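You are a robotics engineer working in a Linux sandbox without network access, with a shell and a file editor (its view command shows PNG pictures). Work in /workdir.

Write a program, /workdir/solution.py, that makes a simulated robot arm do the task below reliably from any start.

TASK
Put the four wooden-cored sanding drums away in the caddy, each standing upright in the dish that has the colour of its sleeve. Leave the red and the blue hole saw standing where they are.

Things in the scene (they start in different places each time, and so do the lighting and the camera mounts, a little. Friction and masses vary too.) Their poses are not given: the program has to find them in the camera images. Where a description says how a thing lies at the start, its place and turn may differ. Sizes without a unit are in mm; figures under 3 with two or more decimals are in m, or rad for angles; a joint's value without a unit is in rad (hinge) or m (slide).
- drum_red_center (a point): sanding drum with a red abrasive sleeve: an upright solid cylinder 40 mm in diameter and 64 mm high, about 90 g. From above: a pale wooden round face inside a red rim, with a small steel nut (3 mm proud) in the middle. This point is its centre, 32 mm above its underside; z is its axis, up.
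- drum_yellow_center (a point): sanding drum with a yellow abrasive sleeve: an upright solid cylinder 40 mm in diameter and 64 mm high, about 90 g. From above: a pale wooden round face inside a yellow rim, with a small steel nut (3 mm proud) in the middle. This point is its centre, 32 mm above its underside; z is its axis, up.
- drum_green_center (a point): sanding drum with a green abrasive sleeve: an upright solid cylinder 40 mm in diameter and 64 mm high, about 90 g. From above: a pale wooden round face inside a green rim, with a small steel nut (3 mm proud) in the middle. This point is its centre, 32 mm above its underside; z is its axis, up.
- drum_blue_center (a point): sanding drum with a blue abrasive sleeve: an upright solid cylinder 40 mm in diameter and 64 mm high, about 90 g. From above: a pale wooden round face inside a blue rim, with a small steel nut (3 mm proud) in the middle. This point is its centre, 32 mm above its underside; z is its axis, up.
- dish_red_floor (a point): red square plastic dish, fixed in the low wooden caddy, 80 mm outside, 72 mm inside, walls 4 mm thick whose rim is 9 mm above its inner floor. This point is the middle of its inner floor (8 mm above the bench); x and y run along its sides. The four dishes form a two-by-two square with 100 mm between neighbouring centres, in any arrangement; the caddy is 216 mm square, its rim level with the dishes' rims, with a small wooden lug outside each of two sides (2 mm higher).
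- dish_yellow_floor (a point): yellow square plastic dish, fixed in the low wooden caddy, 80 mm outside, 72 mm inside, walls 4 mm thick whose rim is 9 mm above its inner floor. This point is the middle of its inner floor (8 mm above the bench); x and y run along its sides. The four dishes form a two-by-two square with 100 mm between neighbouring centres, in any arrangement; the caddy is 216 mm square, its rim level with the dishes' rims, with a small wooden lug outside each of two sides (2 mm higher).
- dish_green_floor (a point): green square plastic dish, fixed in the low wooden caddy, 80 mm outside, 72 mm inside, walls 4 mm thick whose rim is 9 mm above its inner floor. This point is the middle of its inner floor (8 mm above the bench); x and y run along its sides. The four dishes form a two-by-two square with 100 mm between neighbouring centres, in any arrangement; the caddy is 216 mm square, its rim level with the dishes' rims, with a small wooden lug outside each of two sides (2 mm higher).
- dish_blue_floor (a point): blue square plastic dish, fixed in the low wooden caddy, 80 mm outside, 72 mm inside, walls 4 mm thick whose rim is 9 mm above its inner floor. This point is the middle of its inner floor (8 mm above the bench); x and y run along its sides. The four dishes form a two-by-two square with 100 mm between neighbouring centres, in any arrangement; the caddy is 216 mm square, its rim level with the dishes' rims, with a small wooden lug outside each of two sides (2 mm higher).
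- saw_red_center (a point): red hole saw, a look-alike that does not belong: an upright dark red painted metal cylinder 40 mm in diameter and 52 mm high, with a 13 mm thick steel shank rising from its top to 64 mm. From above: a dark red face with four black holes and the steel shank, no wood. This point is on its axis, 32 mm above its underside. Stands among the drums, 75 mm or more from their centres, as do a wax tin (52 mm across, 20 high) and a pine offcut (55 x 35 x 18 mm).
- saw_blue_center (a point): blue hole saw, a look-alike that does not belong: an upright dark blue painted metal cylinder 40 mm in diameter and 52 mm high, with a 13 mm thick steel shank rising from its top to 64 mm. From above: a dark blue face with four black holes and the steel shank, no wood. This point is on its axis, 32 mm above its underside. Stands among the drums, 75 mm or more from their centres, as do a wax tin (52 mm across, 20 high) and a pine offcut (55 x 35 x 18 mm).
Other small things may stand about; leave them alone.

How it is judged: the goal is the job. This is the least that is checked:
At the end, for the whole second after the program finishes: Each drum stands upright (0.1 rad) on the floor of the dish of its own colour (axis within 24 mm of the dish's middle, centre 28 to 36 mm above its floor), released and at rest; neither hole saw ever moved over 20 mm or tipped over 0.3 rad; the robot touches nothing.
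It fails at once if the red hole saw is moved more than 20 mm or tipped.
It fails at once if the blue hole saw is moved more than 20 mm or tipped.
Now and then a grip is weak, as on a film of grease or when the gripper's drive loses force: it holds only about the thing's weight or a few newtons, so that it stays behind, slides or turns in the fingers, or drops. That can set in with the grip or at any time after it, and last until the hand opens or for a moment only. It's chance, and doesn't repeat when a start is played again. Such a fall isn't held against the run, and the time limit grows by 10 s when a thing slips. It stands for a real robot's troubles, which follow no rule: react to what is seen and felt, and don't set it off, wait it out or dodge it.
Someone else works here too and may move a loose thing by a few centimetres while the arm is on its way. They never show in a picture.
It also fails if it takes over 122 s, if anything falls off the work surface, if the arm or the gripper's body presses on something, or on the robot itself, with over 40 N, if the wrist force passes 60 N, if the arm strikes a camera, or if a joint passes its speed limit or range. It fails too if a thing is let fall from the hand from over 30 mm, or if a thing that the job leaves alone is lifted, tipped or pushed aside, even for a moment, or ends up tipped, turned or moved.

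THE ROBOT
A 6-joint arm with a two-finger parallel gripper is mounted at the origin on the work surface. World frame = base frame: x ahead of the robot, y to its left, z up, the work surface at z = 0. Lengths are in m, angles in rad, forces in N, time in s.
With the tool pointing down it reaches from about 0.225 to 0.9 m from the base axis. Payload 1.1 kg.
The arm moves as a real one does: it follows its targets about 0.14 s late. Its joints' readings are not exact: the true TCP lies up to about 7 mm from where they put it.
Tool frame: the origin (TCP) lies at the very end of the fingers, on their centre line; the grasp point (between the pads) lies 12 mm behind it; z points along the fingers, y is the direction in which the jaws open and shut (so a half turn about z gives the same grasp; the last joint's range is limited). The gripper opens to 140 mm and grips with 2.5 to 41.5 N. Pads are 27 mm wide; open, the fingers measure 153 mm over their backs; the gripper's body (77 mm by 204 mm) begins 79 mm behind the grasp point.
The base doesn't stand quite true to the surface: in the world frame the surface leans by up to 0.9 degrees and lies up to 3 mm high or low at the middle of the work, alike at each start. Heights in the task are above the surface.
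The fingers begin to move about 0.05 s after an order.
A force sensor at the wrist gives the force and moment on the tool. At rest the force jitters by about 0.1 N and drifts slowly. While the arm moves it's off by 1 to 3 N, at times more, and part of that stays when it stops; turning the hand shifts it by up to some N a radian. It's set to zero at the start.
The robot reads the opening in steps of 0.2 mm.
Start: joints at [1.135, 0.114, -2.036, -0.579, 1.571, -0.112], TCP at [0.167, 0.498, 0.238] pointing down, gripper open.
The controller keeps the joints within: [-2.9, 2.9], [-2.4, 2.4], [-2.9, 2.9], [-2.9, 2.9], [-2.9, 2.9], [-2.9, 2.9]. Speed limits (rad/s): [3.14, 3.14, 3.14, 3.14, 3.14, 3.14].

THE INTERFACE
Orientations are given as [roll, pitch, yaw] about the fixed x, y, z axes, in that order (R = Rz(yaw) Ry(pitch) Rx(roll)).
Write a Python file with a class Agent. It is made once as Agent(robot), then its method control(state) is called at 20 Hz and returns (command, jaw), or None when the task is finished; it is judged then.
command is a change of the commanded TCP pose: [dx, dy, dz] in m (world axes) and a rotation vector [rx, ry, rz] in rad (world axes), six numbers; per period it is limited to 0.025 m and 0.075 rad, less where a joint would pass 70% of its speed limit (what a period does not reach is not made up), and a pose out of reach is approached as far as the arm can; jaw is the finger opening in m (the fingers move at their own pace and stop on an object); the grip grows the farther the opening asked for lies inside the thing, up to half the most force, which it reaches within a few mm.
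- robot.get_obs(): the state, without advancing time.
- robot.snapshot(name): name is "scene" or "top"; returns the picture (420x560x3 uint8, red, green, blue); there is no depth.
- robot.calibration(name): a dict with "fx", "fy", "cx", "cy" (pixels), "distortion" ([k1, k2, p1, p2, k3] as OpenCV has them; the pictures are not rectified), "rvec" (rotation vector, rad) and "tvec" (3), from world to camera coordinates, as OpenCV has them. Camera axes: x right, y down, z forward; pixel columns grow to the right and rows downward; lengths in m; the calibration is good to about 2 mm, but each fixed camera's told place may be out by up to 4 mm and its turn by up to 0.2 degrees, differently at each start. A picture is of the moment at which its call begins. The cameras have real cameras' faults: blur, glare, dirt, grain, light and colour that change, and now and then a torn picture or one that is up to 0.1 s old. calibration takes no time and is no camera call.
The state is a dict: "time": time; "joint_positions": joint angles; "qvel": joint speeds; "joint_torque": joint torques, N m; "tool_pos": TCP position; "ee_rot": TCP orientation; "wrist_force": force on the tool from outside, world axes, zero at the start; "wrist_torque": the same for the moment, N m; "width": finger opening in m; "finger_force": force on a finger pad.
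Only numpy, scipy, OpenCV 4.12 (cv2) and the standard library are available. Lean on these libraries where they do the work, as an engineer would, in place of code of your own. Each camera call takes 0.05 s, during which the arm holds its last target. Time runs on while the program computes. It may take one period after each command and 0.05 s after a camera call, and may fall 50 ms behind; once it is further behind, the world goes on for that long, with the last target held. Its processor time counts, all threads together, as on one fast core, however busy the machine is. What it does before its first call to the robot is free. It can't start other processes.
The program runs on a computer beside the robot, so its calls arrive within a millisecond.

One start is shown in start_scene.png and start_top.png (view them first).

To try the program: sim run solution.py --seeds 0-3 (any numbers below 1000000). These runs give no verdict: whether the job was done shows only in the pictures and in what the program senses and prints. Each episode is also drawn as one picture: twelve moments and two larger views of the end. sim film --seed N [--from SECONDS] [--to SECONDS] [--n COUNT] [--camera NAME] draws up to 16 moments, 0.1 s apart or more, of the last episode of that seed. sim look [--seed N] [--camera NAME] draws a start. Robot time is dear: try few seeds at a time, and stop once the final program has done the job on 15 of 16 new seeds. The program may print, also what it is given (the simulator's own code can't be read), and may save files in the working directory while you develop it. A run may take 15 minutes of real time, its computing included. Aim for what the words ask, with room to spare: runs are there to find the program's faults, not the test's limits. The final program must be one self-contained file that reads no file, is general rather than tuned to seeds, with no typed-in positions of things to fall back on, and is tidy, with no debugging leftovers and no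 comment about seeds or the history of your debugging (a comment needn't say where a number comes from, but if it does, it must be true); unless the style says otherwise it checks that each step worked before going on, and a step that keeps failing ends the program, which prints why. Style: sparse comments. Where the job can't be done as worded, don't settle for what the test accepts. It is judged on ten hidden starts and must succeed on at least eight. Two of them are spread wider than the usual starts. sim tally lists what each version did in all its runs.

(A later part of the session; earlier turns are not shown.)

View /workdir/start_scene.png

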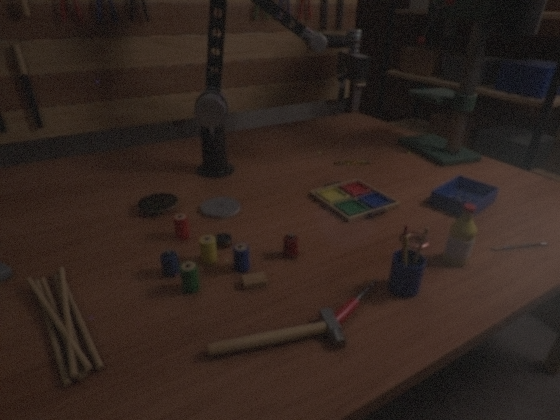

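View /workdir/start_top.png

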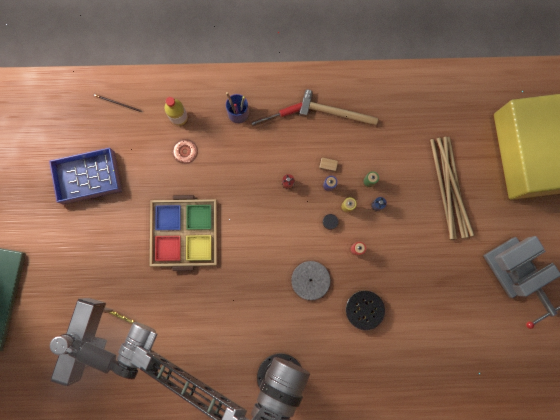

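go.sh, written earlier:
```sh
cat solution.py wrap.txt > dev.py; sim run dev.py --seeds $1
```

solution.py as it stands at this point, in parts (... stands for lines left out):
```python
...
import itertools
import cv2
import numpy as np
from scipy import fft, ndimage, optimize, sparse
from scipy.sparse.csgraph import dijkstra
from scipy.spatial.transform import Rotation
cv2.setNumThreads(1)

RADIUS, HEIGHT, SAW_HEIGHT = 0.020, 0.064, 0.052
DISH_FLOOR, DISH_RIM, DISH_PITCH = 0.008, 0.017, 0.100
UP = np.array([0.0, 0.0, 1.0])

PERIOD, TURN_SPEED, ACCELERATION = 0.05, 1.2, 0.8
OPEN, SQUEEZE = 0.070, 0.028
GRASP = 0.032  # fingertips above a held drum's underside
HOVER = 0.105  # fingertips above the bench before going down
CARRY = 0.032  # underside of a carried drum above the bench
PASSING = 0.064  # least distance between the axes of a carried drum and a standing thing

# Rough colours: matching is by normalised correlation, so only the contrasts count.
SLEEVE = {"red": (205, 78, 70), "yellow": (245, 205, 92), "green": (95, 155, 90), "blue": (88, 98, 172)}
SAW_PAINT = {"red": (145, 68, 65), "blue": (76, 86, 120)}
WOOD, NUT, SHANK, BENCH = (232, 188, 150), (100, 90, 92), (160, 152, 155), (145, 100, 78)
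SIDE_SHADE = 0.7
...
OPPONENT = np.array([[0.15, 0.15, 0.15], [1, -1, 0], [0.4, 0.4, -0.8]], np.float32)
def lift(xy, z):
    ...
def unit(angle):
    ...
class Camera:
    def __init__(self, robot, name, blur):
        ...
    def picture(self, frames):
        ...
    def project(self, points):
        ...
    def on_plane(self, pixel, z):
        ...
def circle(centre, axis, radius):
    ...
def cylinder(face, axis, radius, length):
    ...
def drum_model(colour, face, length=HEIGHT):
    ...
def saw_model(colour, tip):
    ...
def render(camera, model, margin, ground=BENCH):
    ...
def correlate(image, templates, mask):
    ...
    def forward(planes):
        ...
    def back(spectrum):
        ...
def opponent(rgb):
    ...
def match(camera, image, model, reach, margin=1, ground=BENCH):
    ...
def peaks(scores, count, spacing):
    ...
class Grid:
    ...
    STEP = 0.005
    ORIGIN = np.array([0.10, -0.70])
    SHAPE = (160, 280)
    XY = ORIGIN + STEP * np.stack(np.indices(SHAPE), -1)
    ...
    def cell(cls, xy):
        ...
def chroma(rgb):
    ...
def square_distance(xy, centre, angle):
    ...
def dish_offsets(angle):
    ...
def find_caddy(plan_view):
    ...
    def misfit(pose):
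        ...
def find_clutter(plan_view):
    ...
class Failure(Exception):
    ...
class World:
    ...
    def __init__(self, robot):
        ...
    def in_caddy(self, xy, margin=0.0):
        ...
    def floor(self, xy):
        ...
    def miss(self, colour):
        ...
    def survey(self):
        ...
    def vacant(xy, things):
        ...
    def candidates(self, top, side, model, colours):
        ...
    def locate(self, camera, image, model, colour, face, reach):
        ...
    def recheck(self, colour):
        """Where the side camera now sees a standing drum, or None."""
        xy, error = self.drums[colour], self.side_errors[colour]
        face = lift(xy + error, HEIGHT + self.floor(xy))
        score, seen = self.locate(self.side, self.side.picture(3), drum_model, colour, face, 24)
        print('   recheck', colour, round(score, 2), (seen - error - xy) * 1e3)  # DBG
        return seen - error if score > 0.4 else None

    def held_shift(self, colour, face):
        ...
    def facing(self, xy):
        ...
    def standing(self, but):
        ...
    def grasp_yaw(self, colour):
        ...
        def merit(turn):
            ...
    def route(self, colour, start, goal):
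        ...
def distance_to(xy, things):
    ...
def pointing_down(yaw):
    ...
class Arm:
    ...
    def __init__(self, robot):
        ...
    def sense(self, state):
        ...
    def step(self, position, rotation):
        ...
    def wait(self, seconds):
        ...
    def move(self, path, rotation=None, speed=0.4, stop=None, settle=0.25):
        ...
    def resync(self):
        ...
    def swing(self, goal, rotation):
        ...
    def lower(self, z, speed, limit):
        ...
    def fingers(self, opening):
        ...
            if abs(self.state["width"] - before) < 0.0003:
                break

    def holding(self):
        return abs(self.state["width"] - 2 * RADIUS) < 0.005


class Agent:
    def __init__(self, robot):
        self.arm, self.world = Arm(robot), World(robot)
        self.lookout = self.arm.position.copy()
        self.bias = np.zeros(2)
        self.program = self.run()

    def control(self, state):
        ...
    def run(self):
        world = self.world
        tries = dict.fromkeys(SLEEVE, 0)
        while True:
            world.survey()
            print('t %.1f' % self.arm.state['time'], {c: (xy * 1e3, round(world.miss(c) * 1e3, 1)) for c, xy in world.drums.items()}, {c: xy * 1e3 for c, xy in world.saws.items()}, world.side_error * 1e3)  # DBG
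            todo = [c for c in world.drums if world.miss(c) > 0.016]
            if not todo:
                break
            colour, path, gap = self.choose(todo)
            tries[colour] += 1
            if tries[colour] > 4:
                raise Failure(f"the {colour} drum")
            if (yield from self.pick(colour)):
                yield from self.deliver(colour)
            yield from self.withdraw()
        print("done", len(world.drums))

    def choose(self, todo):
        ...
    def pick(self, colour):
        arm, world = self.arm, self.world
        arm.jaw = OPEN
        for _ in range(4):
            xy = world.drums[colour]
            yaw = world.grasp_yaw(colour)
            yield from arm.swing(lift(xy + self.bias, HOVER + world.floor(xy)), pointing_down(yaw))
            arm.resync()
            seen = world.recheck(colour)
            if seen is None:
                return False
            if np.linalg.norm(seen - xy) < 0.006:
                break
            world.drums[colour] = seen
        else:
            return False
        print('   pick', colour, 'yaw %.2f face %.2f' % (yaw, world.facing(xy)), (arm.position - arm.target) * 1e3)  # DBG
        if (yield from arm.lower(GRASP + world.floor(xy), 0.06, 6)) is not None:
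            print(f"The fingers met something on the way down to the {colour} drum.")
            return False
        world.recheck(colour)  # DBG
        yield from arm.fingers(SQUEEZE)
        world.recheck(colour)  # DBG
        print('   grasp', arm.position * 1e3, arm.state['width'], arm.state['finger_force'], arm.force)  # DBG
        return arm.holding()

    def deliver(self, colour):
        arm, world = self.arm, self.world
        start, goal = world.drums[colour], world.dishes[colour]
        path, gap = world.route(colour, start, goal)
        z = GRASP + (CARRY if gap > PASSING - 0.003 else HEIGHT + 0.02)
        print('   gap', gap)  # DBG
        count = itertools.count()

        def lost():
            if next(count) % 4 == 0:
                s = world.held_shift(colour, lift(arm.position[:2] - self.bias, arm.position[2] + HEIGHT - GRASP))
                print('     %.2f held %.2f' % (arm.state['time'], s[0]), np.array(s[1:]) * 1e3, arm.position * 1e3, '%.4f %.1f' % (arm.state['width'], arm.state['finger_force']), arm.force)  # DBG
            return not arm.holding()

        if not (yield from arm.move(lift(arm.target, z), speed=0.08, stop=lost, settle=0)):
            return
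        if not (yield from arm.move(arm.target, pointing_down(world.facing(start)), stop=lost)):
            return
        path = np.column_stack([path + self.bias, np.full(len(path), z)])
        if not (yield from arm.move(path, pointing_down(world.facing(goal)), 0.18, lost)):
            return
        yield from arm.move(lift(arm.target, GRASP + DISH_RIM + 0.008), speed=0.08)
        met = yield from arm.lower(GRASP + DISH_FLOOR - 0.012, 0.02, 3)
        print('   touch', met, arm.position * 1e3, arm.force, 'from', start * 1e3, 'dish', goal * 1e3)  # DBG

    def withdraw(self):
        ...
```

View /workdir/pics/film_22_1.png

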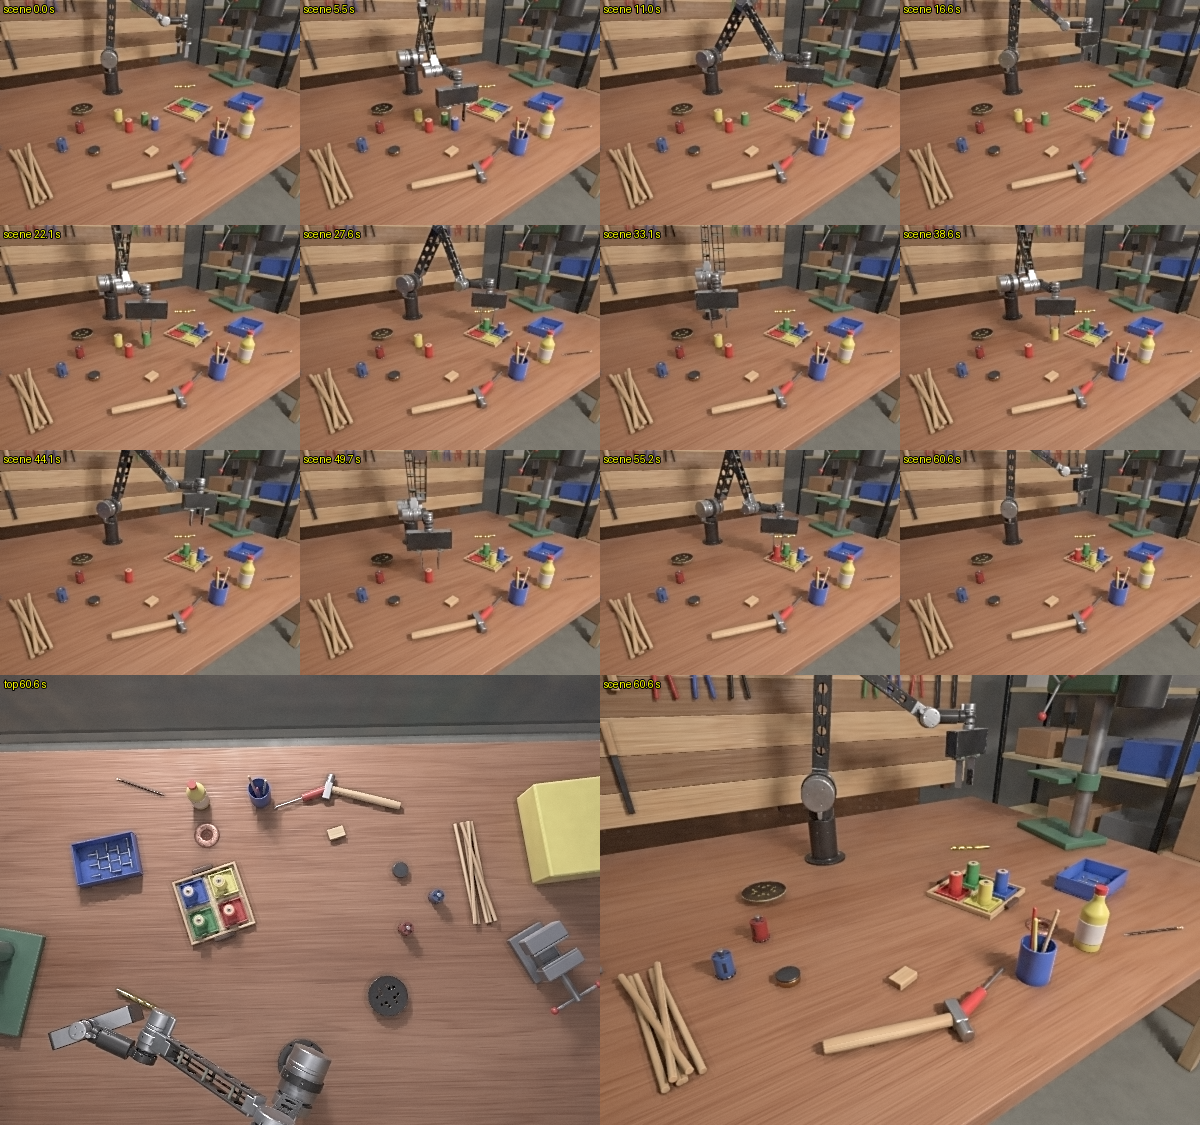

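```bash
cd /workdir; ls -la r; rm r/*; python - <<'E'
s=open('solution.py').read()
s=s.replace('''class Agent:
''','''class HandEye:
    """Kalman filter for what must be added to a place seen from above to get the arm's reading there."""

    def __init__(self):
        self.mean = np.zeros(6)
        self.covariance = np.diag([0.005] * 2 + [0.008] * 4) ** 2

    @staticmethod
    def basis(xy):
        return np.hstack([np.eye(2), np.kron(np.eye(2), xy - Grid.XY.mean((0, 1)))])

    def offset(self, xy):
        return self.basis(xy) @ self.mean

    def learn(self, row, value, noise):
        gain = self.covariance @ row
        variance = row @ gain + noise ** 2
        surprise = value - row @ self.mean
        if surprise ** 2 < 12 * variance:
            self.mean += gain * surprise / variance
            self.covariance -= np.outer(gain, gain) / variance


class Agent:
''')
s=s.replace("self.bias = np.zeros(2)","self.hand_eye = HandEye()\n        self.pending = None")
s=s.replace("OPEN, SQUEEZE = 0.070","OPEN, SQUEEZE = 0.078")
s=s.replace('''            todo = [''','''            if not any(tries.values()):
                for c, xy in world.drums.items():
                    for turn, noise in ((0, 0.020), (np.pi / 2, 0.010)):
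                        d = unit(world.facing(xy) + turn)
                        self.hand_eye.learn(d @ self.hand_eye.basis(xy), d @ world.side_error, noise)
            if self.pending and self.pending[0] in world.drums:
                c, start, grip, yaw0, hand, yaw1 = self.pending
                end, B = world.drums[c], self.hand_eye.basis
                self.hand_eye.learn(unit(yaw1 + np.pi / 2) @ B(end), unit(yaw1 + np.pi / 2) @ (hand - end), 0.0015)
                self.hand_eye.learn(unit(yaw1) @ B(end) - unit(yaw0) @ B(start), unit(yaw1) @ (hand - end) - unit(yaw0) @ (grip - start), 0.0015)
            self.pending = None
            print('   bias', self.hand_eye.offset(np.array([.5, -.25])) * 1e3, self.hand_eye.offset(np.array([.5, .25])) * 1e3)  # DBG
            todo = [''')
s=s.replace("xy + self.bias, HOVER","xy + self.hand_eye.offset(xy), HOVER")
s=s.replace('''        world.recheck(colour)  # DBG
        yield from arm.fingers(SQUEEZE)
        world.recheck(colour)  # DBG
''','''        world.recheck(colour)  # DBG
        yield from arm.fingers(SQUEEZE)
        seen = world.recheck(colour)
        self.grip = arm.position[:2], yaw
        if seen is not None and arm.holding():
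            across = unit(yaw + np.pi / 2)
            self.hand_eye.learn(across @ self.hand_eye.basis(xy), across @ (arm.position[:2] - seen), 0.0025)
''')
s=s.replace("arm.position[:2] - self.bias","arm.position[:2] - self.hand_eye.offset(arm.position[:2])")
s=s.replace("path + self.bias","[p + self.hand_eye.offset(p) for p in path]")
s=s.replace("        print('   touch'","        self.pending = colour, start, *self.grip, arm.position[:2], world.facing(goal)\n        print('   touch'")
a=s.index("                print('     %.2f held"); b=s.index("            return not arm.holding()")
s=s[:a]+'''                print('%d/%.0f' % (s[0] * 10, s[2] * 1e3), end=' ')  # DBG
            if not arm.holding() or arm.state['finger_force'] < 19:  # DBG
                print('\\n   WEAK %.2f' % arm.state['time'], arm.position * 1e3, arm.state['width'], arm.state['finger_force'], arm.force)  # DBG
'''+s[b:]
s=s.replace("{c: (xy * 1e3, round(world.miss(c) * 1e3, 1)) for c, xy in world.drums.items()}, {c: xy * 1e3 for c, xy in world.saws.items()}","*[f'{c} {xy * 1e3} {world.miss(c) * 1e3:.0f}' for c, xy in sorted(world.drums.items())], 'saws', *[xy * 1e3 for c, xy in sorted(world.saws.items())]")
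s=s.replace("print('   recheck', colour, round(score, 2), (seen - error - xy) * 1e3)","print('   rc', round(score, 2), (seen - error - xy) * 1e3, end='')")
open('solution.py','w').write(s)
w=open('wrap.txt').read()
w=w.replace("s.shots.append((n, st, im))","s.shots.append((n, st, im))").replace("shots=s.r.shots,","shots=[(n, t, cv2.imencode('.jpg', im, [1, 96, cv2.IMWRITE_JPEG_SAMPLING_FACTOR, cv2.IMWRITE_JPEG_SAMPLING_FACTOR_444])[1]) for n, t, im in s.r.shots],")
open('wrap.txt','w').write(w)
E
sh go.sh 2-7
```

```text
total 131088
drwxr-xr-x 2 agent agent     4096 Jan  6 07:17 .
drwxr-xr-x 5 agent agent     4096 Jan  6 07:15 ..
-rw-r--r-- 1 agent agent 67108864 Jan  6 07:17 82996779.pkl
-rw-r--r-- 1 agent agent 67108864 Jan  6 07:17 92278550.pkl
seed 2: ran (93.49 s, 2.44 s of it while the program computed)
  peaks (forces smoothed over 0.04 s; joint_speed as a share of its limit): {'wrist_N': 13.94, 'joint_speed': 0.24}; upsets: ['drum_red was moved 19 mm at 2.7 s']
  printed:
    t 0.1 blue [ 500.4 -305.5] 532 green [ 672.8 -169.9] 454 red [539.8 -68.3] 394 yellow [ 553.4 -421.2] 628 saws [469.8   3.9] [ 622.3 -339.5] [-1.1  0. ]
       bias [-0.3 -0.1] [-0.2 -0.1]
       rc 0.75 [17.7 -8.8]   rc 0.77 [-0.5  0.2]   pick red yaw -0.29 face -0.47 [-0.1  0.3  0.4]
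       rc 0.7 [-1.6  0.2]   rc 0.58 [0.1 7.3]   grasp [557.3 -77.1  32.4] 0.039599999999999996 20.747161209583282 [-0.3 -0.   0.1]
       gap 0.10365248404438372
    6/-1 
       WEAK 6.97 [557.3 -77.1  32.4] 0.039798 3.466857634484768 [-0.2 -0.2  0.1]
    
       WEAK 7.08 [557.2 -77.1  33.7] 0.039798 3.276544511318207 [ 0.2  0.2 -0.6]
    
       WEAK 7.12 [556.9 -77.   35.1] 0.039798 3.274323530495167 [ 0.6  0.  -0.5]
    
       WEAK 7.17 [556.6 -76.9  37.2] 0.039798 3.2741068303585052 [ 0.5  0.2 -0.7]
    5/8 
       WEAK 7.22 [556.4 -76.9  40.2] 0.039798 3.2741159945726395 [-0.3  0.1 -0.5]
    
       WEAK 7.33 [557.2 -77.1  47.4] 0.039798 3.2738981768488884 [-1.  -0.2 -0. ]
    
       WEAK 7.38 [557.5 -77.2  50.1] 0.039798 3.273843415081501 [-0.5 -0.   0.2]
    
       WEAK 7.42 [557.3 -77.1  52.5] 0.039798 3.2738494500517845 [-0.5 -1.  -0.7]
    5/22 
       WEAK 7.47 [557.1 -77.1  55.3] 0.039798 3.2733867689967155 [-0.1 -0.6 -0.3]
    
       WEAK 7.58 [557.5 -77.1  61.8] 0.039402 3.2386399805545807 [ 0.3 -0.2  0.6]
    
       WEAK 7.62 [558.3 -77.3  64.3] 0.033263999999999995 0.053488183693843894 [0.6 0.3 1.3]
    t 11.4 blue [ 500.5 -305.5] 532 green [ 672.7 -169.8] 454 red [558.2 -71.4] 391 yellow [ 553.4 -421.2] 629 saws [469.7   3.9] [ 622.4 -340.4] [-0.9  0.1]
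       bias [-1.6 -4.4] [-1.6 -4.8]
       rc 0.74 [0.2 0. ]   pick red yaw -0.30 face -0.48 [0.4 0.9 0.9]
       rc 0.73 [-0.7 -0.4]   rc 0.62 [-0.6  2.2]   grasp [556.6 -75.7  32.4] 0.039599999999999996 20.748725831508636 [-0.3 -0.3  0.4]
       gap 0.1037080973713061
    6/-0 5/-0 5/-0 5/0 5/1 6/1 6/1 6/1 5/-0 6/-0 6/-0 6/-1 7/0 6/-1 6/-0 6/2 6/-1 6/-3 6/-2 5/-2 6/-2 7/-2    touch 0.04195444695605738 [458.2 360.2  42.1] [-0.1 -0.  -0.2] from [558.2 -71.4] dish [459.8 365.5]
    t 27.0 blue [ 500.4 -305.5] 532 green [ 672.8 -169.8] 454 red [458.3 364.7] 1 yellow [ 553.5 -421.2] 628 saws [469.8   3.8] [ 622.3 -339.3] [-1.2  1.5]
       bias [-1.5 -5.2] [-0.1 -5.1]
       rc 0.84 [-0.1  0.1]   pick green yaw -0.43 face -0.43 [0.3 1.2 0.8]
       rc 0.82 [-0.7 -0.3]   rc 0.83 [-0.6  2.6]   grasp [ 671.3 -175.    32.3] 0.039599999999999996 20.74926048517227 [-0.6 -0.2  0.1]
       gap 0.10116674419307006
    8/-1 8/-1 7/0 8/-3 8/-3 8/-3 8/-3 8/-2 8/-1 8/-1 8/-1 8/-2 8/-3 8/-2 7/-1 8/-1 7/-0 7/-2 8/-0 8/1 8/0 7/-2 7/-4 7/-4    touch 0.041655040090464696 [555.6 332.6  41.8] [-0.   0.4  0.3] from [ 672.8 -169.8] dish [555.7 337.3]
    t 43.5 blue [ 500.4 -305.5] 532 green [556.  338.5] 1 red [458.3 364.8] 1 yellow [ 553.4 -421.2] 628 saws [469.8   3.8] [ 622.4 -339.5] [-0.4  1.5]
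       bias [-2.3 -5.4] [-0.8 -5.1]
       rc 0.87 [-0.1  0.1]   pick blue yaw -0.19 face -0.19 [0.4 1.  0.6]
       rc 0.85 [-2.4 -0.7]   rc 0.86 [-1.6 -0.1]   grasp [ 497.9 -310.7   32.4] 0.039599999999999996 20.749606490135193 [-0.2  0.2  0.1]
       gap 0.09894342450803723
    8/-2 8/-2 8/-2 8/-3 8/-3 8/-3 8/-2 8/-3 8/-3 8/-3 7/-2 8/-2 8/-4 8/-3 7/-2 8/-3 8/-4 8/-4 8/-3 8/-3 8/-3 8/-4 8/-3 8/-2 7/-4 8/-5    touch 0.040982903319583146 [431.2 265.   41.2] [-0.4  0.3 -0.5] from [ 500.4 -305.5] dish [431.6 269.6]
    t 60.7 blue [431.5 270.3] 1 green [556.  338.6] 1 red [458.3 364.8] 1 yellow [ 553.5 -421.2] 628 saws [469.8   3.8] [ 622.2 -339.3] [ 0.8 -1.5]
       bias [-2.6 -5.2] [-0.8 -5. ]
       rc 0.65 [0.3 0.1]   pick yellow yaw -0.05 face -0.05 [0.7 1.  0.8]
       rc 0.59 [ 1.4 -1.2]   rc 0.39 [0.5 0.2]   grasp [ 550.2 -426.4   32.3] 0.039599999999999996 20.74987381696701 [-0.2  0.1  0.3]
       gap 0.10027762915340714
    3/0 
       WEAK 67.44 [ 550.2 -426.3   32.3] 0.039798 3.4997285529971123 [-0.1  0.2  0. ]
    
       WEAK 67.54 [ 550.1 -426.3   33.5] 0.039798 3.2214033231139183 [-0.2 -0.1 -1.1]
    
       WEAK 67.59 [ 550.  -426.1   34.8] 0.039798 3.2182559743523598 [-0.3  0.1 -0.6]
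    
       WEAK 67.64 [ 549.7 -425.9   37. ] 0.039798 3.217877894639969 [-0.6 -0.4 -0.4]
    2/9 
       WEAK 67.69 [ 549.7 -425.9   40. ] 0.039798 3.21775920689106 [ 0.2 -0.2 -1.4]
    
       WEAK 67.79 [ 550.2 -426.3   47.3] 0.039798 3.2178962230682373 [ 0.  -0.6 -0.7]
    
       WEAK 67.84 [ 550.4 -426.6   50.1] 0.039798 3.2177672535181046 [ 0.2  0.1 -0.2]
    
       WEAK 67.89 [ 550.3 -426.5   52.6] 0.039798 3.2177911698818207 [ 0.7  0.4 -0.5]
    3/24 
       WEAK 67.94 [ 550.2 -426.3   55.3] 0.039798 3.217420354485512 [ 0.7  0.1 -1. ]
    
       WEAK 68.04 [ 550.4 -426.5   61.8] 0.039599999999999996 3.206053487956524 [-0.5  0.1  0.5]
    
       WEAK 68.09 [ 550.8 -426.8   64.2] 0.03564 1.5171026735151827 [-0.2  1.   4.2]
    
       WEAK 68.14 [ 551.1 -427.1   65.5] 0.03069 0.0 [-0.3 -0.4  0.7]
    t 73.0 blue [431.5 270.3] 1 green [555.9 338.4] 1 red [458.4 364.9] 1 yellow [ 553.6 -420.4] 628 saws [469.9   3.9] [ 622.4 -340. ] [ 0.2 -0.8]
       bias [-2.6 -5.2] [-0.8 -5. ]
       rc 0.67 [ 0.2 -0.1]   pick yellow yaw -0.06 face -0.06 [0.6 1.1 0.7]
       rc 0.58 [ 1.1 -1.1]   rc 0.37 [ 0.7 -0. ]   grasp [ 550.4 -425.5   32.4] 0.039599999999999996 20.750067830085754 [0.1 0.  0.6]
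       gap 0.10030332333929827
    3/1 3/1 2/0 3/0 3/0 2/-19 3/0 2/-0 3/-16 3/-18 3/-18 3/-1 3/-2 3/-4 3/-2 4/-4 4/-3 3/-2 4/-3 2/-4 3/-4 3/-2 4/-7 3/-4 3/-2 4/-4 4/-3 4/-5    touch 0.040292319454568085 [526.7 236.5  40.4] [-0.1 -0.1 -0.4] from [ 553.6 -420.4] dish [527.6 241.4]
    t 91.3 blue [431.5 270.3] 1 green [556.  338.5] 1 red [458.3 364.7] 1 yellow [526.6 242.1] 1 saws [469.8   3.8] [ 622.2 -339.5] [-1.4 -1.6]
       bias [-2.9 -5.2] [-0.8 -5. ]
    done 4
    saved r/75511489.pkl
seed 3: ran (79.07 s, 1.77 s of it while the program computed)
  peaks (forces smoothed over 0.04 s; joint_speed as a share of its limit): {'wrist_N': 16.4, 'joint_speed': 0.36}; upsets: ['drum_red was moved 25 mm at 3.0 s']
  printed:
    t 0.1 blue [523.1 -14.1] 269 green [ 480.5 -138.7] 391 red [ 573.3 -249.8] 407 yellow [ 572.3 -383.7] 540 saws [ 551.4 -180.2] [526.1 -83.8] [5.4 1.9]
       bias [1.6 1.5] [1.3 1.2]
       rc 0.87 [-0.5  0. ]   pick blue yaw -1.14 face -0.53 [0.3 0.7 0.8]
       rc 0.87 [-0.6 -0.2]   rc 0.78 [ 1.8 -1.1]   grasp [524.6 -12.6  32.4] 0.039599999999999996 20.749112963676453 [-0.2 -0.4 -0.7]
       gap 0.06980503068621392
    7/1 
       WEAK 5.87 [524.6 -12.6  32.5] 0.039798 3.95515076816082 [ 0.  -0.1 -0.6]
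    
       WEAK 5.97 [524.4 -12.6  33.7] 0.039798 3.6852606385946274 [ 0.1  0.3 -0.6]
    
       WEAK 6.02 [524.2 -12.5  35.1] 0.039798 3.6825038865208626 [-0.1 -0.3 -1.3]
    
       WEAK 6.07 [523.8 -12.5  37.3] 0.039798 3.6818796023726463 [-0.3 -0.7 -0.7]
    7/9 
       WEAK 6.12 [523.7 -12.4  40.3] 0.039798 3.6821331828832626 [ 0.2 -1.  -0.6]
    
       WEAK 6.22 [524.4 -12.5  47.4] 0.039798 3.682013489305973 [-1.3 -0.4 -0.1]
    
       WEAK 6.27 [524.7 -12.6  50.1] 0.039798 3.681773766875267 [-0.6  0.4 -0.5]
    
       WEAK 6.32 [524.6 -12.6  52.5] 0.039798 3.681435026228428 [-0.5 -0.  -1. ]
    7/24 
       WEAK 6.37 [524.5 -12.6  55.3] 0.039798 3.681243695318699 [-0.2  0.4 -1.1]
    
       WEAK 6.47 [524.7 -12.6  61.8] 0.039402 3.651999346911907 [-0.3 -0.7 -0.3]
    
       WEAK 6.52 [525.5 -12.7  64.3] 0.033659999999999995 0.47691995627246797 [-0.4 -0.4  1.9]
    t 10.1 blue [529.  -11.3] 266 green [ 480.4 -138.7] 391 red [ 560.8 -228.9] 385 yellow [ 572.3 -383.7] 540 saws [ 551.4 -180.3] [526.1 -83.8] [5.  2.1]
       bias [0.8 1.3] [0.5 1. ]
       rc 0.88 [0.2 0.2]   pick blue yaw -1.15 face -0.54 [0.3 0.9 0.9]
       rc 0.88 [0.2 0.3]   rc 0.79 [ 1.  -1.2]   grasp [529.7 -10.   32.4] 0.039599999999999996 20.750121474266052 [-0.2 -0.4 -0.3]
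       gap 0.07250664893410702
    7/1 7/1 7/1 7/1 7/1 8/-0 8/-1 8/-1 8/-0 8/-1 8/-1 8/-0 8/-0 8/-1 8/0 8/-0 8/-1 7/-1 8/-5    touch 0.04159260008753163 [405.3 249.1  41.8] [-0.1 -0.1 -0.9] from [529.  -11.3] dish [404.8 248. ]
    t 24.7 blue [404.9 246.2] 2 green [ 480.4 -138.7] 391 red [ 560.8 -228.9] 385 yellow [ 572.3 -383.7] 540 saws [ 551.4 -180.3] [526.1 -83.7] [6.  2.1]
       bias [0.6 1.4] [-0.1  2.7]
       rc 0.66 [0.  0.3]   pick green yaw 0.31 face -0.39 [0.5 0.8 0.9]
       rc 0.63 [-0.3 -0.1]   rc 0.46 [1.  3.9]   grasp [ 481.  -136.8   32.5] 0.039599999999999996 20.748851895332336 [0.3 0.  0.5]
       gap 0.0714901571396674
    4/0 4/-1 4/1 5/0 5/-0 6/-1 7/-2 8/-1 8/-1 8/-1 7/-1 8/-2 8/-1 8/-2 8/-1 8/-1 8/-1 8/-1 8/-2 7/-2 7/-1 8/-1 7/-1 7/-6    touch 0.040882404385802276 [506.2 255.6  41.1] [-0.  -0.1 -0.6] from [ 480.4 -138.7] dish [504.6 253.9]
    t 41.0 blue [404.9 246.2] 2 green [502.9 255.4] 2 red [ 560.7 -228.9] 385 yellow [ 572.3 -383.7] 540 saws [ 551.5 -180.3] [526.  -83.8] [10.3 -3.1]
       bias [ 0.7 -1.4] [2.4 0.6]
       rc 0.62 [0.3 0.3]   pick yellow yaw -0.13 face -0.13 [0.6 1.  0.8]
       rc 0.59 [ 1.  -1.2]   rc 0.4 [0.9 0.2]   grasp [ 572.6 -385.6   32.4] 0.039599999999999996 20.750243961811066 [ 0.1 -0.   0.2]
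       gap 0.0935641827287663
    3/-2 3/-23 2/-26 2/-2 2/-2 2/-2 2/-2 2/-26 3/-22 2/-3 2/-3 3/-4 2/-3 4/-14 3/-16 3/-6 3/-3 3/-3 4/-3 4/-4 4/-1 4/-3 3/-0 4/-2 4/-3    touch 0.04080157729683544 [412.9 148.7  41.1] [-0.1  0.2 -0.9] from [ 572.3 -383.7] dish [410.7 148.2]
    t 58.2 blue [404.9 246.2] 2 green [502.9 255.4] 2 red [ 560.7 -228.9] 385 yellow [409.7 147.6] 1 saws [ 551.4 -180.4] [526.  -83.7] [ 9.8 -4.2]
       bias [ 0.5 -1.3] [2.6 0.8]
       rc 0.79 [0.4 0. ]   pick red yaw -1.28 face -0.32 [0.3 1.  0.5]
       rc 0.76 [ 0.4 -1.2]   rc 0.49 [ 3.  -1.7]   grasp [ 561.4 -230.1   32.4] 0.039599999999999996 20.749855041503906 [-0.   0.1 -0. ]
       gap 0.049399285434179846
    4/-2 4/-2 4/0 4/-0 3/-1 3/-0 3/-1 4/-2 4/-2 5/-3 5/-5 5/-3 5/-3 5/-3 5/-3 5/-1 5/-1 5/-1 5/-1 6/-3 6/-3 6/-2 6/-2 6/-1 6/-1 6/-3 6/-1 7/-2 6/-2 6/-2    touch 0.0406796107904412 [512.3 155.   40.8] [-0.  -0.3 -0.5] from [ 560.7 -228.9] dish [510.5 154.1]
    t 77.2 blue [404.9 246.2] 2 green [502.9 255.4] 2 red [510.5 154.1] 0 yellow [409.8 147.6] 1 saws [ 551.4 -180.3] [526.1 -83.7] [ 4.5 -2.3]
       bias [-0.3 -1.2] [2.1 1.3]
    done 4
    saved r/89876297.pkl
seed 4: ran (80.38 s, 1.53 s of it while the program computed)
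  peaks (forces smoothed over 0.04 s; joint_speed as a share of its limit): {'wrist_N': 9.28, 'joint_speed': 0.25}
  printed:
    t 0.0 blue [ 406.1 -284.3] 629 green [ 575.4 -410.8] 600 red [694.4 -19. ] 291 yellow [ 620.9 -199.1] 384 saws [ 438.5 -189.4] [ 484.  -398.1] [4.5 1.4]
       bias [1.3 1. ] [1.  0.8]
       rc 0.75 [-0.   0.2]   pick red yaw -0.61 face -0.61 [0.  0.9 0.6]
       rc 0.75 [-0.6  0.1]   rc 0.65 [ 0.4 -0. ]   grasp [695.6 -17.7  32.3] 0.039599999999999996 20.748302936553955 [0.2 0.8 0. ]
       gap 0.19453772509768533
    6/1 7/1 6/0 6/1 6/1 6/1 5/1 6/2 6/1 6/0 6/-0 7/-1 6/-1 6/-1 6/-2 6/-4 5/-2 5/-3 6/-3 5/-3    touch 0.041758823667491715 [547.9 331.6  41.9] [ 0.4  0.6 -0.2] from [694.4 -19. ] dish [546.6 330.5]
    t 15.2 blue [ 406.1 -284.3] 629 green [ 575.4 -410.8] 600 red [546.5 326.7] 4 yellow [ 620.7 -199. ] 385 saws [ 438.4 -189.4] [ 484.  -398.1] [1.8 2.1]
       bias [2.5 0.5] [2.2 3.2]
       rc 0.86 [-0.1  0.2]   pick blue yaw -0.18 face -0.18 [0.6 0.8 0.8]
       rc 0.82 [-1.4 -0.4]   rc 0.8 [-2.1  4.1]   grasp [ 408.6 -283.6   32.5] 0.039599999999999996 20.750192999839783 [ 0.2  0.4 -0. ]
       gap 0.08328751051008661
    7/-4 
       WEAK 21.36 [ 408.6 -283.6   32.5] 0.039798 7.266214191913605 [-0.1  0.8  0.3]
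    
       WEAK 21.46 [ 408.3 -283.4   33.7] 0.039798 7.253293097019196 [ 0.3  0.5 -0.9]
    
       WEAK 21.51 [ 408.2 -283.2   35.1] 0.039798 7.253109812736511 [-0.6  1.1 -0.9]
    
       WEAK 21.56 [ 407.9 -283.    37.2] 0.039798 7.253119647502899 [-0.8  0.8 -0.7]
    7/4 
       WEAK 21.61 [ 407.7 -282.8   40.2] 0.039798 7.253078296780586 [-0.6 -0.2 -1.2]
    
       WEAK 21.71 [ 408.3 -283.3   47.3] 0.039798 7.253028675913811 [-0.2  0.2 -0.2]
    
       WEAK 21.76 [ 408.6 -283.6   50. ] 0.039798 7.2528693079948425 [-0.3  0.4 -0.8]
    
       WEAK 21.81 [ 408.5 -283.5   52.4] 0.039798 7.252712175250053 [-0.6  0.2 -0.8]
    7/18 
       WEAK 21.86 [ 408.4 -283.4   55.3] 0.039599999999999996 7.25229486823082 [-0.8  1.2 -1.7]
    
       WEAK 21.96 [ 408.7 -283.7   61.8] 0.039203999999999996 7.2410329431295395 [-0.5  0.8  0.5]
    
       WEAK 22.01 [ 409.2 -284.1   64.2] 0.036036 10.350883022183552 [-2.   1.7 10.8]
    
       WEAK 22.06 [ 409.8 -284.7   65.6] 0.030888 0.0 [0.9 0.9 1. ]
    t 26.3 blue [ 406.5 -281.4] 626 green [ 575.4 -410.8] 600 red [546.5 326.7] 4 yellow [ 620.7 -199.1] 385 saws [ 438.5 -189.5] [ 484.1 -398.1] [2.1 1.9]
       bias [ 2.8 -1.5] [2.8 2.2]
       rc 0.83 [-0.6  0.3]   pick blue yaw -0.27 face -0.19 [0.7 0.7 0.9]
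       rc 0.81 [-1.4 -0.9]   rc 0.83 [-2.3  1.1]   grasp [ 409.2 -283.    32.5] 0.039599999999999996 20.748867988586426 [0.1 0.4 0.1]
       gap 0.08295840447073762
    7/-4 7/-4 7/-3 6/-3 7/-3 7/-3 6/-3 7/-4 6/-3 7/-3 7/-4 7/-4 6/-1 7/-3 8/-4 8/-5 8/-5 7/-8 8/-6 8/-5 8/-8 8/-6 7/-6 7/-7 7/-7 6/-5 7/-10 7/-10 7/-10    touch 0.03959615830080595 [645.6 304.1  39.7] [ 0.3  0.7 -0.3] from [ 406.5 -281.4] dish [642.2 301.2]
    t 44.5 blue [639.5 303.5] 3 green [ 575.4 -410.8] 600 red [546.5 326.6] 4 yellow [ 620.8 -199.1] 384 saws [ 438.5 -189.5] [ 484.1 -398.1] [2.4 3.2]
       bias [ 2.1 -1.6] [3.7 1.4]
       rc 0.61 [ 0.4 -0.1]   pick yellow yaw -0.35 face -0.35 [0.3 1.2 0.7]
       rc 0.49 [ 0.1 -1.8]   rc 0.35 [1.  0.1]   grasp [ 623.9 -200.4   32.4] 0.039599999999999996 20.749230086803436 [0.1 0.5 0.5]
       gap 0.09625361855847658
    3/3 3/4 3/4 2/3 2/-19 2/-19 2/-19 2/-21 3/3 3/2 3/2 3/2 3/1 4/-1 4/-0 4/-2 3/-2 5/-1 2/-16 5/-2 4/-4    touch 0.041246398722600115 [521.2 236.4  41.4] [-0.1  0.7 -0.4] from [ 620.8 -199.1] dish [517.3 234.9]
    t 60.3 blue [639.5 303.5] 3 green [ 575.4 -410.8] 600 red [546.5 326.6] 4 yellow [517.8 233.9] 1 saws [ 438.5 -189.5] [ 484.1 -398.1] [-1.9  7.3]
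       bias [ 2.3 -1.6] [3.7 1.7]
       rc 0.83 [-0.1 -0.1]   pick green yaw -0.06 face -0.06 [0.7 1.  0.9]
       rc 0.74 [-0.3 -0.4]   rc 0.7 [-1.   2.5]   grasp [ 577.8 -413.3   32.4] 0.039599999999999996 20.750414729118347 [0.3 0.8 0.7]
       gap 0.09219043306966031
    6/5 6/5 6/3 6/3 6/3 6/3 5/-11 6/3 6/-10 7/-8 7/1 7/2 6/3 7/-1 7/-0 7/-1 7/-1 8/-1 7/-1 8/-1 7/-1 7/-1 8/-0 7/0 7/-1 7/-4    touch 0.03984838667585733 [618.  206.5  40. ] [ 0.4  1.1 -0. ] from [ 575.4 -410.8] dish [612.9 205.6]
    t 78.4 blue [639.5 303.5] 3 green [613.4 205.6] 1 red [546.5 326.7] 4 yellow [517.7 233.9] 1 saws [ 438.5 -189.4] [ 484.1 -398.1] [-1.8  6.1]
       bias [ 2.8 -2.3] [4.2 1.3]
    done 4
    saved r/82587383.pkl
seed 5: ran (76.77 s, 1.97 s of it while the program computed)
  peaks (forces smoothed over 0.04 s; joint_speed as a share of its limit): {'wrist_N': 13.14, 'joint_speed': 0.25}
  printed:
    t 0.0 blue [ 604.6 -316. ] 382 green [ 512.6 -194.1] 276 red [ 454.2 -152.4] 343 yellow [ 588.7 -164.7] 335 saws [582.5 -46.1] [ 425.2 -279.4] [ 6.1 -1.4]
       bias [ 1.4 -0.1] [ 1.1 -0.1]
       rc 0.49 [ 0.6 -0.4]   pick yellow yaw -0.15 face -0.42 [0.2 0.8 0.7]
       rc 0.48 [0.3 0.8]   rc 0.34 [3.6 3.7]   grasp [ 590.1 -164.6   32.4] 0.039599999999999996 20.748351216316223 [ 0.4 -0.2  0. ]
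       gap 0.08065066042875489
    2/2 3/2 2/2 2/2 2/3 2/3 1/2 2/2 2/-28 2/3 2/-29 2/-30 2/1 3/1 2/3 2/-21 3/-32 2/-32 2/31 2/-33 2/-21    touch 0.041056770406956586 [503.7 187.8  41.2] [ 0.7 -0.5 -0.9] from [ 588.7 -164.7] dish [502.3 187.7]
    t 15.8 blue [ 604.6 -316. ] 382 green [ 512.4 -194. ] 276 red [ 454.2 -152.4] 343 yellow [502.  189.9] 2 saws [582.5 -46.1] [ 425.2 -279.4] [2.9 0.8]
       bias [ 0.5 -0.7] [ 1.1 -1.5]
       rc 0.49 [-1.1 -0.2]   pick red yaw -0.37 face -0.37 [0.5 0.7 0.9]
       rc 0.47 [-1.4 -0.6]   rc 0.4 [-10.1  -1.3]   grasp [ 454.9 -153.1   32.5] 0.039599999999999996 20.749514400959015 [ 0.6 -0.3  0.1]
       gap 0.07153242625107546
    3/-16 3/-18 4/-5 4/-2 4/-2 4/-2 4/-3 5/-1 4/0 4/1 5/1 4/2 4/1 4/-1 4/1 2/-0 4/-19 4/-1 3/-2    touch 0.0399397276834136 [601.7 172.3  40.1] [ 0.8 -0.1 -0.7] from [ 454.2 -152.4] dish [601.1 172.4]
    t 31.3 blue [ 604.6 -316. ] 382 green [ 512.4 -194. ] 276 red [599.8 174.2] 2 yellow [502.  189.9] 2 saws [582.5 -46.1] [ 425.2 -279.4] [ 5.7 -2. ]
       bias [-0.2  2.7] [ 0.5 -0.9]
       rc 0.85 [-0.2  0.3]   pick green yaw -0.35 face -0.35 [0.3 1.  0.7]
       rc 0.82 [0.1 0.2]   rc 0.76 [1.7 6.1]   grasp [ 512.4 -191.4   32.5] 0.039599999999999996 20.749624371528625 [ 0.3 -0.4 -0.1]
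       gap 0.10214317545316395
    7/-1 7/0 6/-0 6/0 6/-0 6/0 6/-0 6/-1 6/-0 6/-2 7/-1 7/-4 7/-2 7/-1 6/-8 7/-4 7/-9    touch 0.04050954229712612 [488.   88.1  40.7] [ 0.1 -0.3 -1.1] from [ 512.4 -194. ] dish [487.   88.9]
    t 46.2 blue [ 604.6 -316. ] 382 green [488.5  89.2] 1 red [599.8 174.3] 2 yellow [502.  189.9] 2 saws [582.5 -46.1] [ 425.2 -279.4] [ 7.  -1.9]
       bias [ 0.  -0.2] [ 1.1 -1.6]
       rc 0.81 [-0.2  0.2]   pick blue yaw -0.23 face -0.23 [0.5 1.  0.8]
       rc 0.79 [ 0. -0.]   rc 0.74 [1.2 5.1]   grasp [ 604.6 -316.1   32.4] 0.039599999999999996 20.749700367450714 [ 0.1 -0.3 -0. ]
       gap 0.0821390377852267
    6/0 
       WEAK 52.75 [ 604.6 -316.    32.4] 0.039996 2.19748143106699 [ 0.1 -0.3  0.1]
    
       WEAK 52.85 [ 604.5 -316.    33.5] 0.039996 2.190030924975872 [ 0.  -0.3 -0.3]
    
       WEAK 52.90 [ 604.3 -315.9   34.9] 0.039996 2.189888656139374 [-0.  -0.1 -0.4]
    
       WEAK 52.95 [ 604.  -315.7   37. ] 0.039996 2.18991681933403 [ 0.7 -0.2 -1. ]
    6/8 
       WEAK 53.00 [ 604.  -315.7   40.1] 0.039996 2.189921736717224 [-0.8 -0.1 -1.4]
    
       WEAK 53.10 [ 604.6 -316.1   47.4] 0.039996 2.189837247133255 [ 0.4 -0.   0.7]
    
       WEAK 53.15 [ 604.9 -316.2   50.2] 0.039798 2.1898261830210686 [-0.2 -0.4 -0.6]
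    
       WEAK 53.20 [ 604.7 -316.2   52.6] 0.039798 2.1899180486798286 [ 0.3 -0.8 -0.5]
    6/22 
       WEAK 53.25 [ 604.5 -316.    55.3] 0.039798 2.1896061301231384 [-0.1 -0.4 -0.3]
    
       WEAK 53.35 [ 604.8 -316.2   61.8] 0.039599999999999996 2.1634912490844727 [-0.2 -0.7  0.5]
    
       WEAK 53.40 [ 605.3 -316.5   64.2] 0.033858 0.1279964163859404 [ 1.1 -0.3  1.7]
    t 58.0 blue [ 605.9 -310.9] 377 green [488.5  89.2] 1 red [599.8 174.3] 2 yellow [502.  189.9] 2 saws [582.5 -46.1] [ 425.2 -279.4] [ 7.1 -1.6]
       bias [ 0.5 -1.9] [ 1.8 -1.7]
       rc 0.81 [0. 0.]   pick blue yaw -0.24 face -0.24 [0.4 1.1 0.7]
       rc 0.78 [ 0.3 -0.2]   rc 0.73 [0.3 3.4]   grasp [ 606.2 -313.2   32.4] 0.039599999999999996 20.749981105327606 [ 0.1 -0.4  0.5]
       gap 0.08213085292040696
    6/-21 6/-0 7/-0 6/0 6/0 6/-0 6/0 6/-20 7/-1 6/-2 7/-2 6/-2 7/-2 7/-1 7/-4 7/-7 7/-3 7/-3 7/-4 6/-20 7/-12    touch 0.04020582706074677 [587.6  71.2  40.3] [ 0.1 -0.3 -0.7] from [ 605.9 -310.9] dish [585.9  73.6]
    t 74.8 blue [586.1  73.7] 0 green [488.5  89.2] 1 red [599.8 174.3] 2 yellow [502.  189.9] 2 saws [582.4 -46.1] [ 425.2 -279.4] [ 8.4 -2.3]
       bias [ 0.5 -2.7] [ 2.2 -1.7]
    done 4
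    saved r/101881844.pkl
seed 6: ran (65.3 s, 0.95 s of it while the program computed)
  peaks (forces smoothed over 0.04 s; joint_speed as a share of its limit): {'wrist_N': 9.64, 'joint_speed': 0.33}
  printed:
    t 0.0 blue [589.5 -46.5] 282 green [ 441.9 -239.3] 487 red [603.1  30.8] 303 yellow [ 614.8 -229.6] 562 saws [ 468.7 -341.1] [ 459.5 -471.6] [5.  0.7]
       bias [1.5 0.9] [1.3 0.8]
       rc 0.57 [-0.5  0.4]   pick red yaw -1.24 face -0.63 [0.  0.7 0.6]
       rc 0.55 [-0.6  0.4]   rc 0.5 [-0.7 -0.9]   grasp [604.5  31.8  32.4] 0.039599999999999996 20.749699473381042 [-0.3 -0.7  0.5]
       gap 0.0784742586756025
    5/1 5/1 4/2 5/1 5/1 5/1 5/1 5/0 5/-0 5/0 5/2 5/0 6/2 4/2 5/2 6/1 5/1 5/2 6/1 5/2    touch 0.04167791304071336 [515.2 344.5  41.8] [ 0.2 -0.6  0.1] from [603.1  30.8] dish [512.9 343.4]
    t 15.3 blue [589.2 -46.5] 282 green [ 442.1 -239.3] 487 red [511.9 341.3] 2 yellow [ 615.  -229.6] 562 saws [ 468.6 -341.1] [ 459.4 -471.2] [4.4 0.7]
       bias [2.  1.2] [2.5 3. ]
       rc 0.57 [-0.2  0.6]   pick yellow yaw -0.34 face -0.34 [0.3 1.1 0.7]
       rc 0.58 [-0.3  0.5]   rc 0.54 [0.3 4.6]   grasp [ 617.  -228.1   32.4] 0.039599999999999996 20.74940800666809 [ 0.3 -0.5  0.2]
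       gap 0.09714474090025901
    5/2 5/2 5/2 5/2 5/2 5/2 5/2 5/2 5/1 5/0 5/-0 5/0 4/-1 4/-2 5/-1 4/-2 5/-2 4/-1 4/-0 5/-1 4/2 4/-0 5/-1 5/0 4/-1 5/-0    touch 0.04099252456701262 [616.8 336.4  41.1] [ 0.2 -0.4  0.3] from [ 615.  -229.6] dish [612.5 334.5]
    t 32.6 blue [589.2 -46.5] 282 green [ 441.9 -239.2] 487 red [511.9 341.3] 2 yellow [610.9 335.6] 2 saws [ 468.7 -341.2] [ 459.2 -471.3] [3.  1.9]
       bias [ 0.4 -1.6] [4.2 0.8]
       rc 0.85 [0.3 0. ]   pick green yaw -0.27 face -0.27 [0.5 0.8 0.8]
       rc 0.85 [0.2 0.1]   rc 0.82 [-2.2 -0.6]   grasp [ 442.4 -240.4   32.5] 0.039599999999999996 20.749492943286896 [ 0.5 -0.3  0. ]
       gap 0.1009808911676751
    7/-3 8/-1 8/-3 8/-2 8/-2 8/-2 8/-2 8/-2 7/-2 8/-0 7/-3 8/-2 8/-4 8/-4 8/-4 8/-3 8/-3 7/-2 7/-0 7/0 7/2 6/2 6/1    touch 0.03983548811655864 [608.  235.9  40. ] [ 0.4 -0.4  0.3] from [ 441.9 -239.2] dish [603.7 234.9]
    t 49.2 blue [589.2 -46.6] 282 green [602.3 236.2] 1 red [511.9 341.3] 2 yellow [611.1 335.6] 1 saws [ 468.5 -341. ] [ 459.3 -471.3] [2.4 2.6]
       bias [-0.1 -0.9] [4.1 1.1]
       rc 0.79 [-0.7  0.8]   pick blue yaw -0.54 face -0.54 [0.  1.1 0.7]
       rc 0.78 [-0.3  0.7]   rc 0.77 [-0.8  1.4]   grasp [591.2 -46.8  32.4] 0.039599999999999996 20.748318135738373 [ 0.3 -0.4  0.3]
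       gap 0.09786030069550439
    7/1 7/-0 7/1 7/-1 7/-1 7/-1 7/-1 7/-0 8/0 7/-1 7/-0 7/-1 8/-1 7/-0 7/1 7/1 6/-1    touch 0.04130504691469658 [508.3 244.9  41.4] [ 0.5 -0.5 -0.5] from [589.2 -46.6] dish [504.  243.7]
    t 63.5 blue [503.9 243.7] 0 green [602.3 236.1] 1 red [512.  341.2] 2 yellow [611.  335.6] 2 saws [ 468.7 -341.2] [ 459.3 -470.9] [2.2 2.9]
       bias [-0.2 -1. ] [4.2 1.1]
    done 4
    saved r/74944194.pkl
seed 7: ran (66.87 s, 1.17 s of it while the program computed)
  peaks (forces smoothed over 0.04 s; joint_speed as a share of its limit): {'wrist_N': 13.71, 'joint_speed': 0.24}
  printed:
    t 0.0 blue [601.6 -67.6] 436 green [ 410.8 -321.7] 722 red [580.4  39.9] 235 yellow [ 624.4 -226.5] 487 saws [ 454.9 -233.6] [ 483.9 -356.5] [2.3 2.8]
       bias [0.9 1.5] [0.8 1.3]
       rc 0.82 [-0.   0.1]   pick blue yaw -0.54 face -0.54 [0.2 0.9 0.7]
       rc 0.81 [ 0.3 -0.1]   rc 0.83 [1.1 3.7]   grasp [602.6 -65.9  32.4] 0.039599999999999996 20.748594403266907 [-0.1 -0.3 -0. ]
       gap 0.10269430467651512
    8/-0 8/-0 8/-1 8/-1 8/-0 8/-1 8/-1 8/-1 8/-1 8/-1 8/-4 8/-3 7/-2 8/-3 8/-3 8/-3 7/-2 7/-2 5/-3 7/-5 6/-6 6/-15 7/-6 7/-3    touch 0.042460476969467836 [440.4 408.   42.6] [-0.2 -0.5 -0.4] from [601.6 -67.6] dish [440.7 408.5]
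    t 15.9 blue [437.8 404.7] 4 green [ 410.8 -321.7] 722 red [580.4  39.9] 235 yellow [ 624.4 -226.4] 487 saws [ 454.9 -233.6] [ 483.9 -356.5] [2.7 1.9]
       bias [ 0.4 -0.9] [2.4 1.3]
       rc 0.6 [0.6 0.2]   pick green yaw -0.36 face -0.18 [0.6 0.8 0.8]
       rc 0.56 [-1.5 -1.3]   rc 0.53 [-1.6  2.6]   grasp [ 411.  -322.6   32.5] 0.039599999999999996 20.75005978345871 [-0.1 -0.6  0.4]
       gap 0.08100825599945269
    4/-6 4/-5 7/-3 6/-4 6/-4 6/-4 6/-4 4/-4 7/-3 7/-4 7/-7 7/-7 7/-7 7/-5 7/-6 8/-6 8/-6 7/-5 7/-6 8/-4 7/-5 7/-5 7/-4 7/-3 6/-3 6/-6 6/-4 6/-3 6/-7 7/-9 7/-11    touch 0.040450573129152595 [542.1 391.2  40.6] [-0.2 -0.1  0.2] from [ 410.8 -321.7] dish [538.8 389.1]
    t 34.3 blue [437.8 404.7] 4 green [536.4 391. ] 3 red [580.4  39.9] 235 yellow [ 624.4 -226.4] 487 saws [ 454.9 -233.5] [ 483.9 -356.5] [2.  2.6]
       bias [-0.3 -1.7] [3.3 0.6]
       rc 0.75 [ 1.2 -0.7]   pick red yaw -0.64 face -0.64 [-0.1  1.   0.8]
       rc 0.74 [0.6 0. ]   rc 0.53 [0.1 2. ]   grasp [582.4  39.5  32.4] 0.039599999999999996 20.74809104204178 [-0.5 -0.6 -0.2]
       gap 0.09571985126818243
    5/-0 6/1 5/0 5/1 5/1 5/1 5/1 6/1 5/0 4/-3 5/0 5/-1 6/-0 4/-1 5/-1 4/-2 3/-0 3/-2    touch 0.04192489680193126 [424.9 311.6  42.1] [-0.3 -1.  -1.4] from [580.4  39.9] dish [421.4 310.4]
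    t 48.4 blue [437.8 404.7] 4 green [536.4 391. ] 3 red [422.1 309.3] 1 yellow [ 624.4 -226.4] 487 saws [ 454.9 -233.6] [ 483.9 -356.5] [1.3 4.8]
       bias [-0.5 -1.9] [3.1 0.7]
       rc 0.54 [-0.   0.2]   pick yellow yaw -0.28 face -0.37 [0.4 1.1 0.8]
       rc 0.54 [-1.3 -1.1]   rc 0.33 [0.1 1. ]   grasp [ 624.6 -228.6   32.4] 0.039599999999999996 20.74958771467209 [-0.2 -0.4  0. ]
       gap 0.09909306774857157
    4/3 2/3 3/2 3/3 3/3 3/3 4/3 3/3 2/3 2/1 3/1 3/2 2/1 2/0 4/1 3/-2 3/2 3/0 5/1 3/-2 3/2 3/-0 1/3 2/-4    touch 0.04139146891468178 [523.1 292.1  41.5] [ 0.1 -0.2 -0.4] from [ 624.4 -226.4] dish [519.5 291. ]
    t 65.0 blue [437.8 404.7] 4 green [536.4 391. ] 3 red [422.1 309.3] 1 yellow [518.4 291.1] 1 saws [ 454.9 -233.5] [ 483.9 -356.5] [-2.6  7.6]
       bias [-0.4 -2. ] [3.5 0.6]
    done 4
    saved r/90188112.pkl
seed 2 drawn, picture: /workdir/pics/film_28_2.png
seed 3 drawn, picture: /workdir/pics/film_28_3.png
seed 4 drawn, picture: /workdir/pics/film_28_4.png
seed 5 drawn, picture: /workdir/pics/film_28_5.png
seed 6 drawn, picture: /workdir/pics/film_28_6.png
seed 7 drawn, picture: /workdir/pics/film_28_7.png
6 run
```

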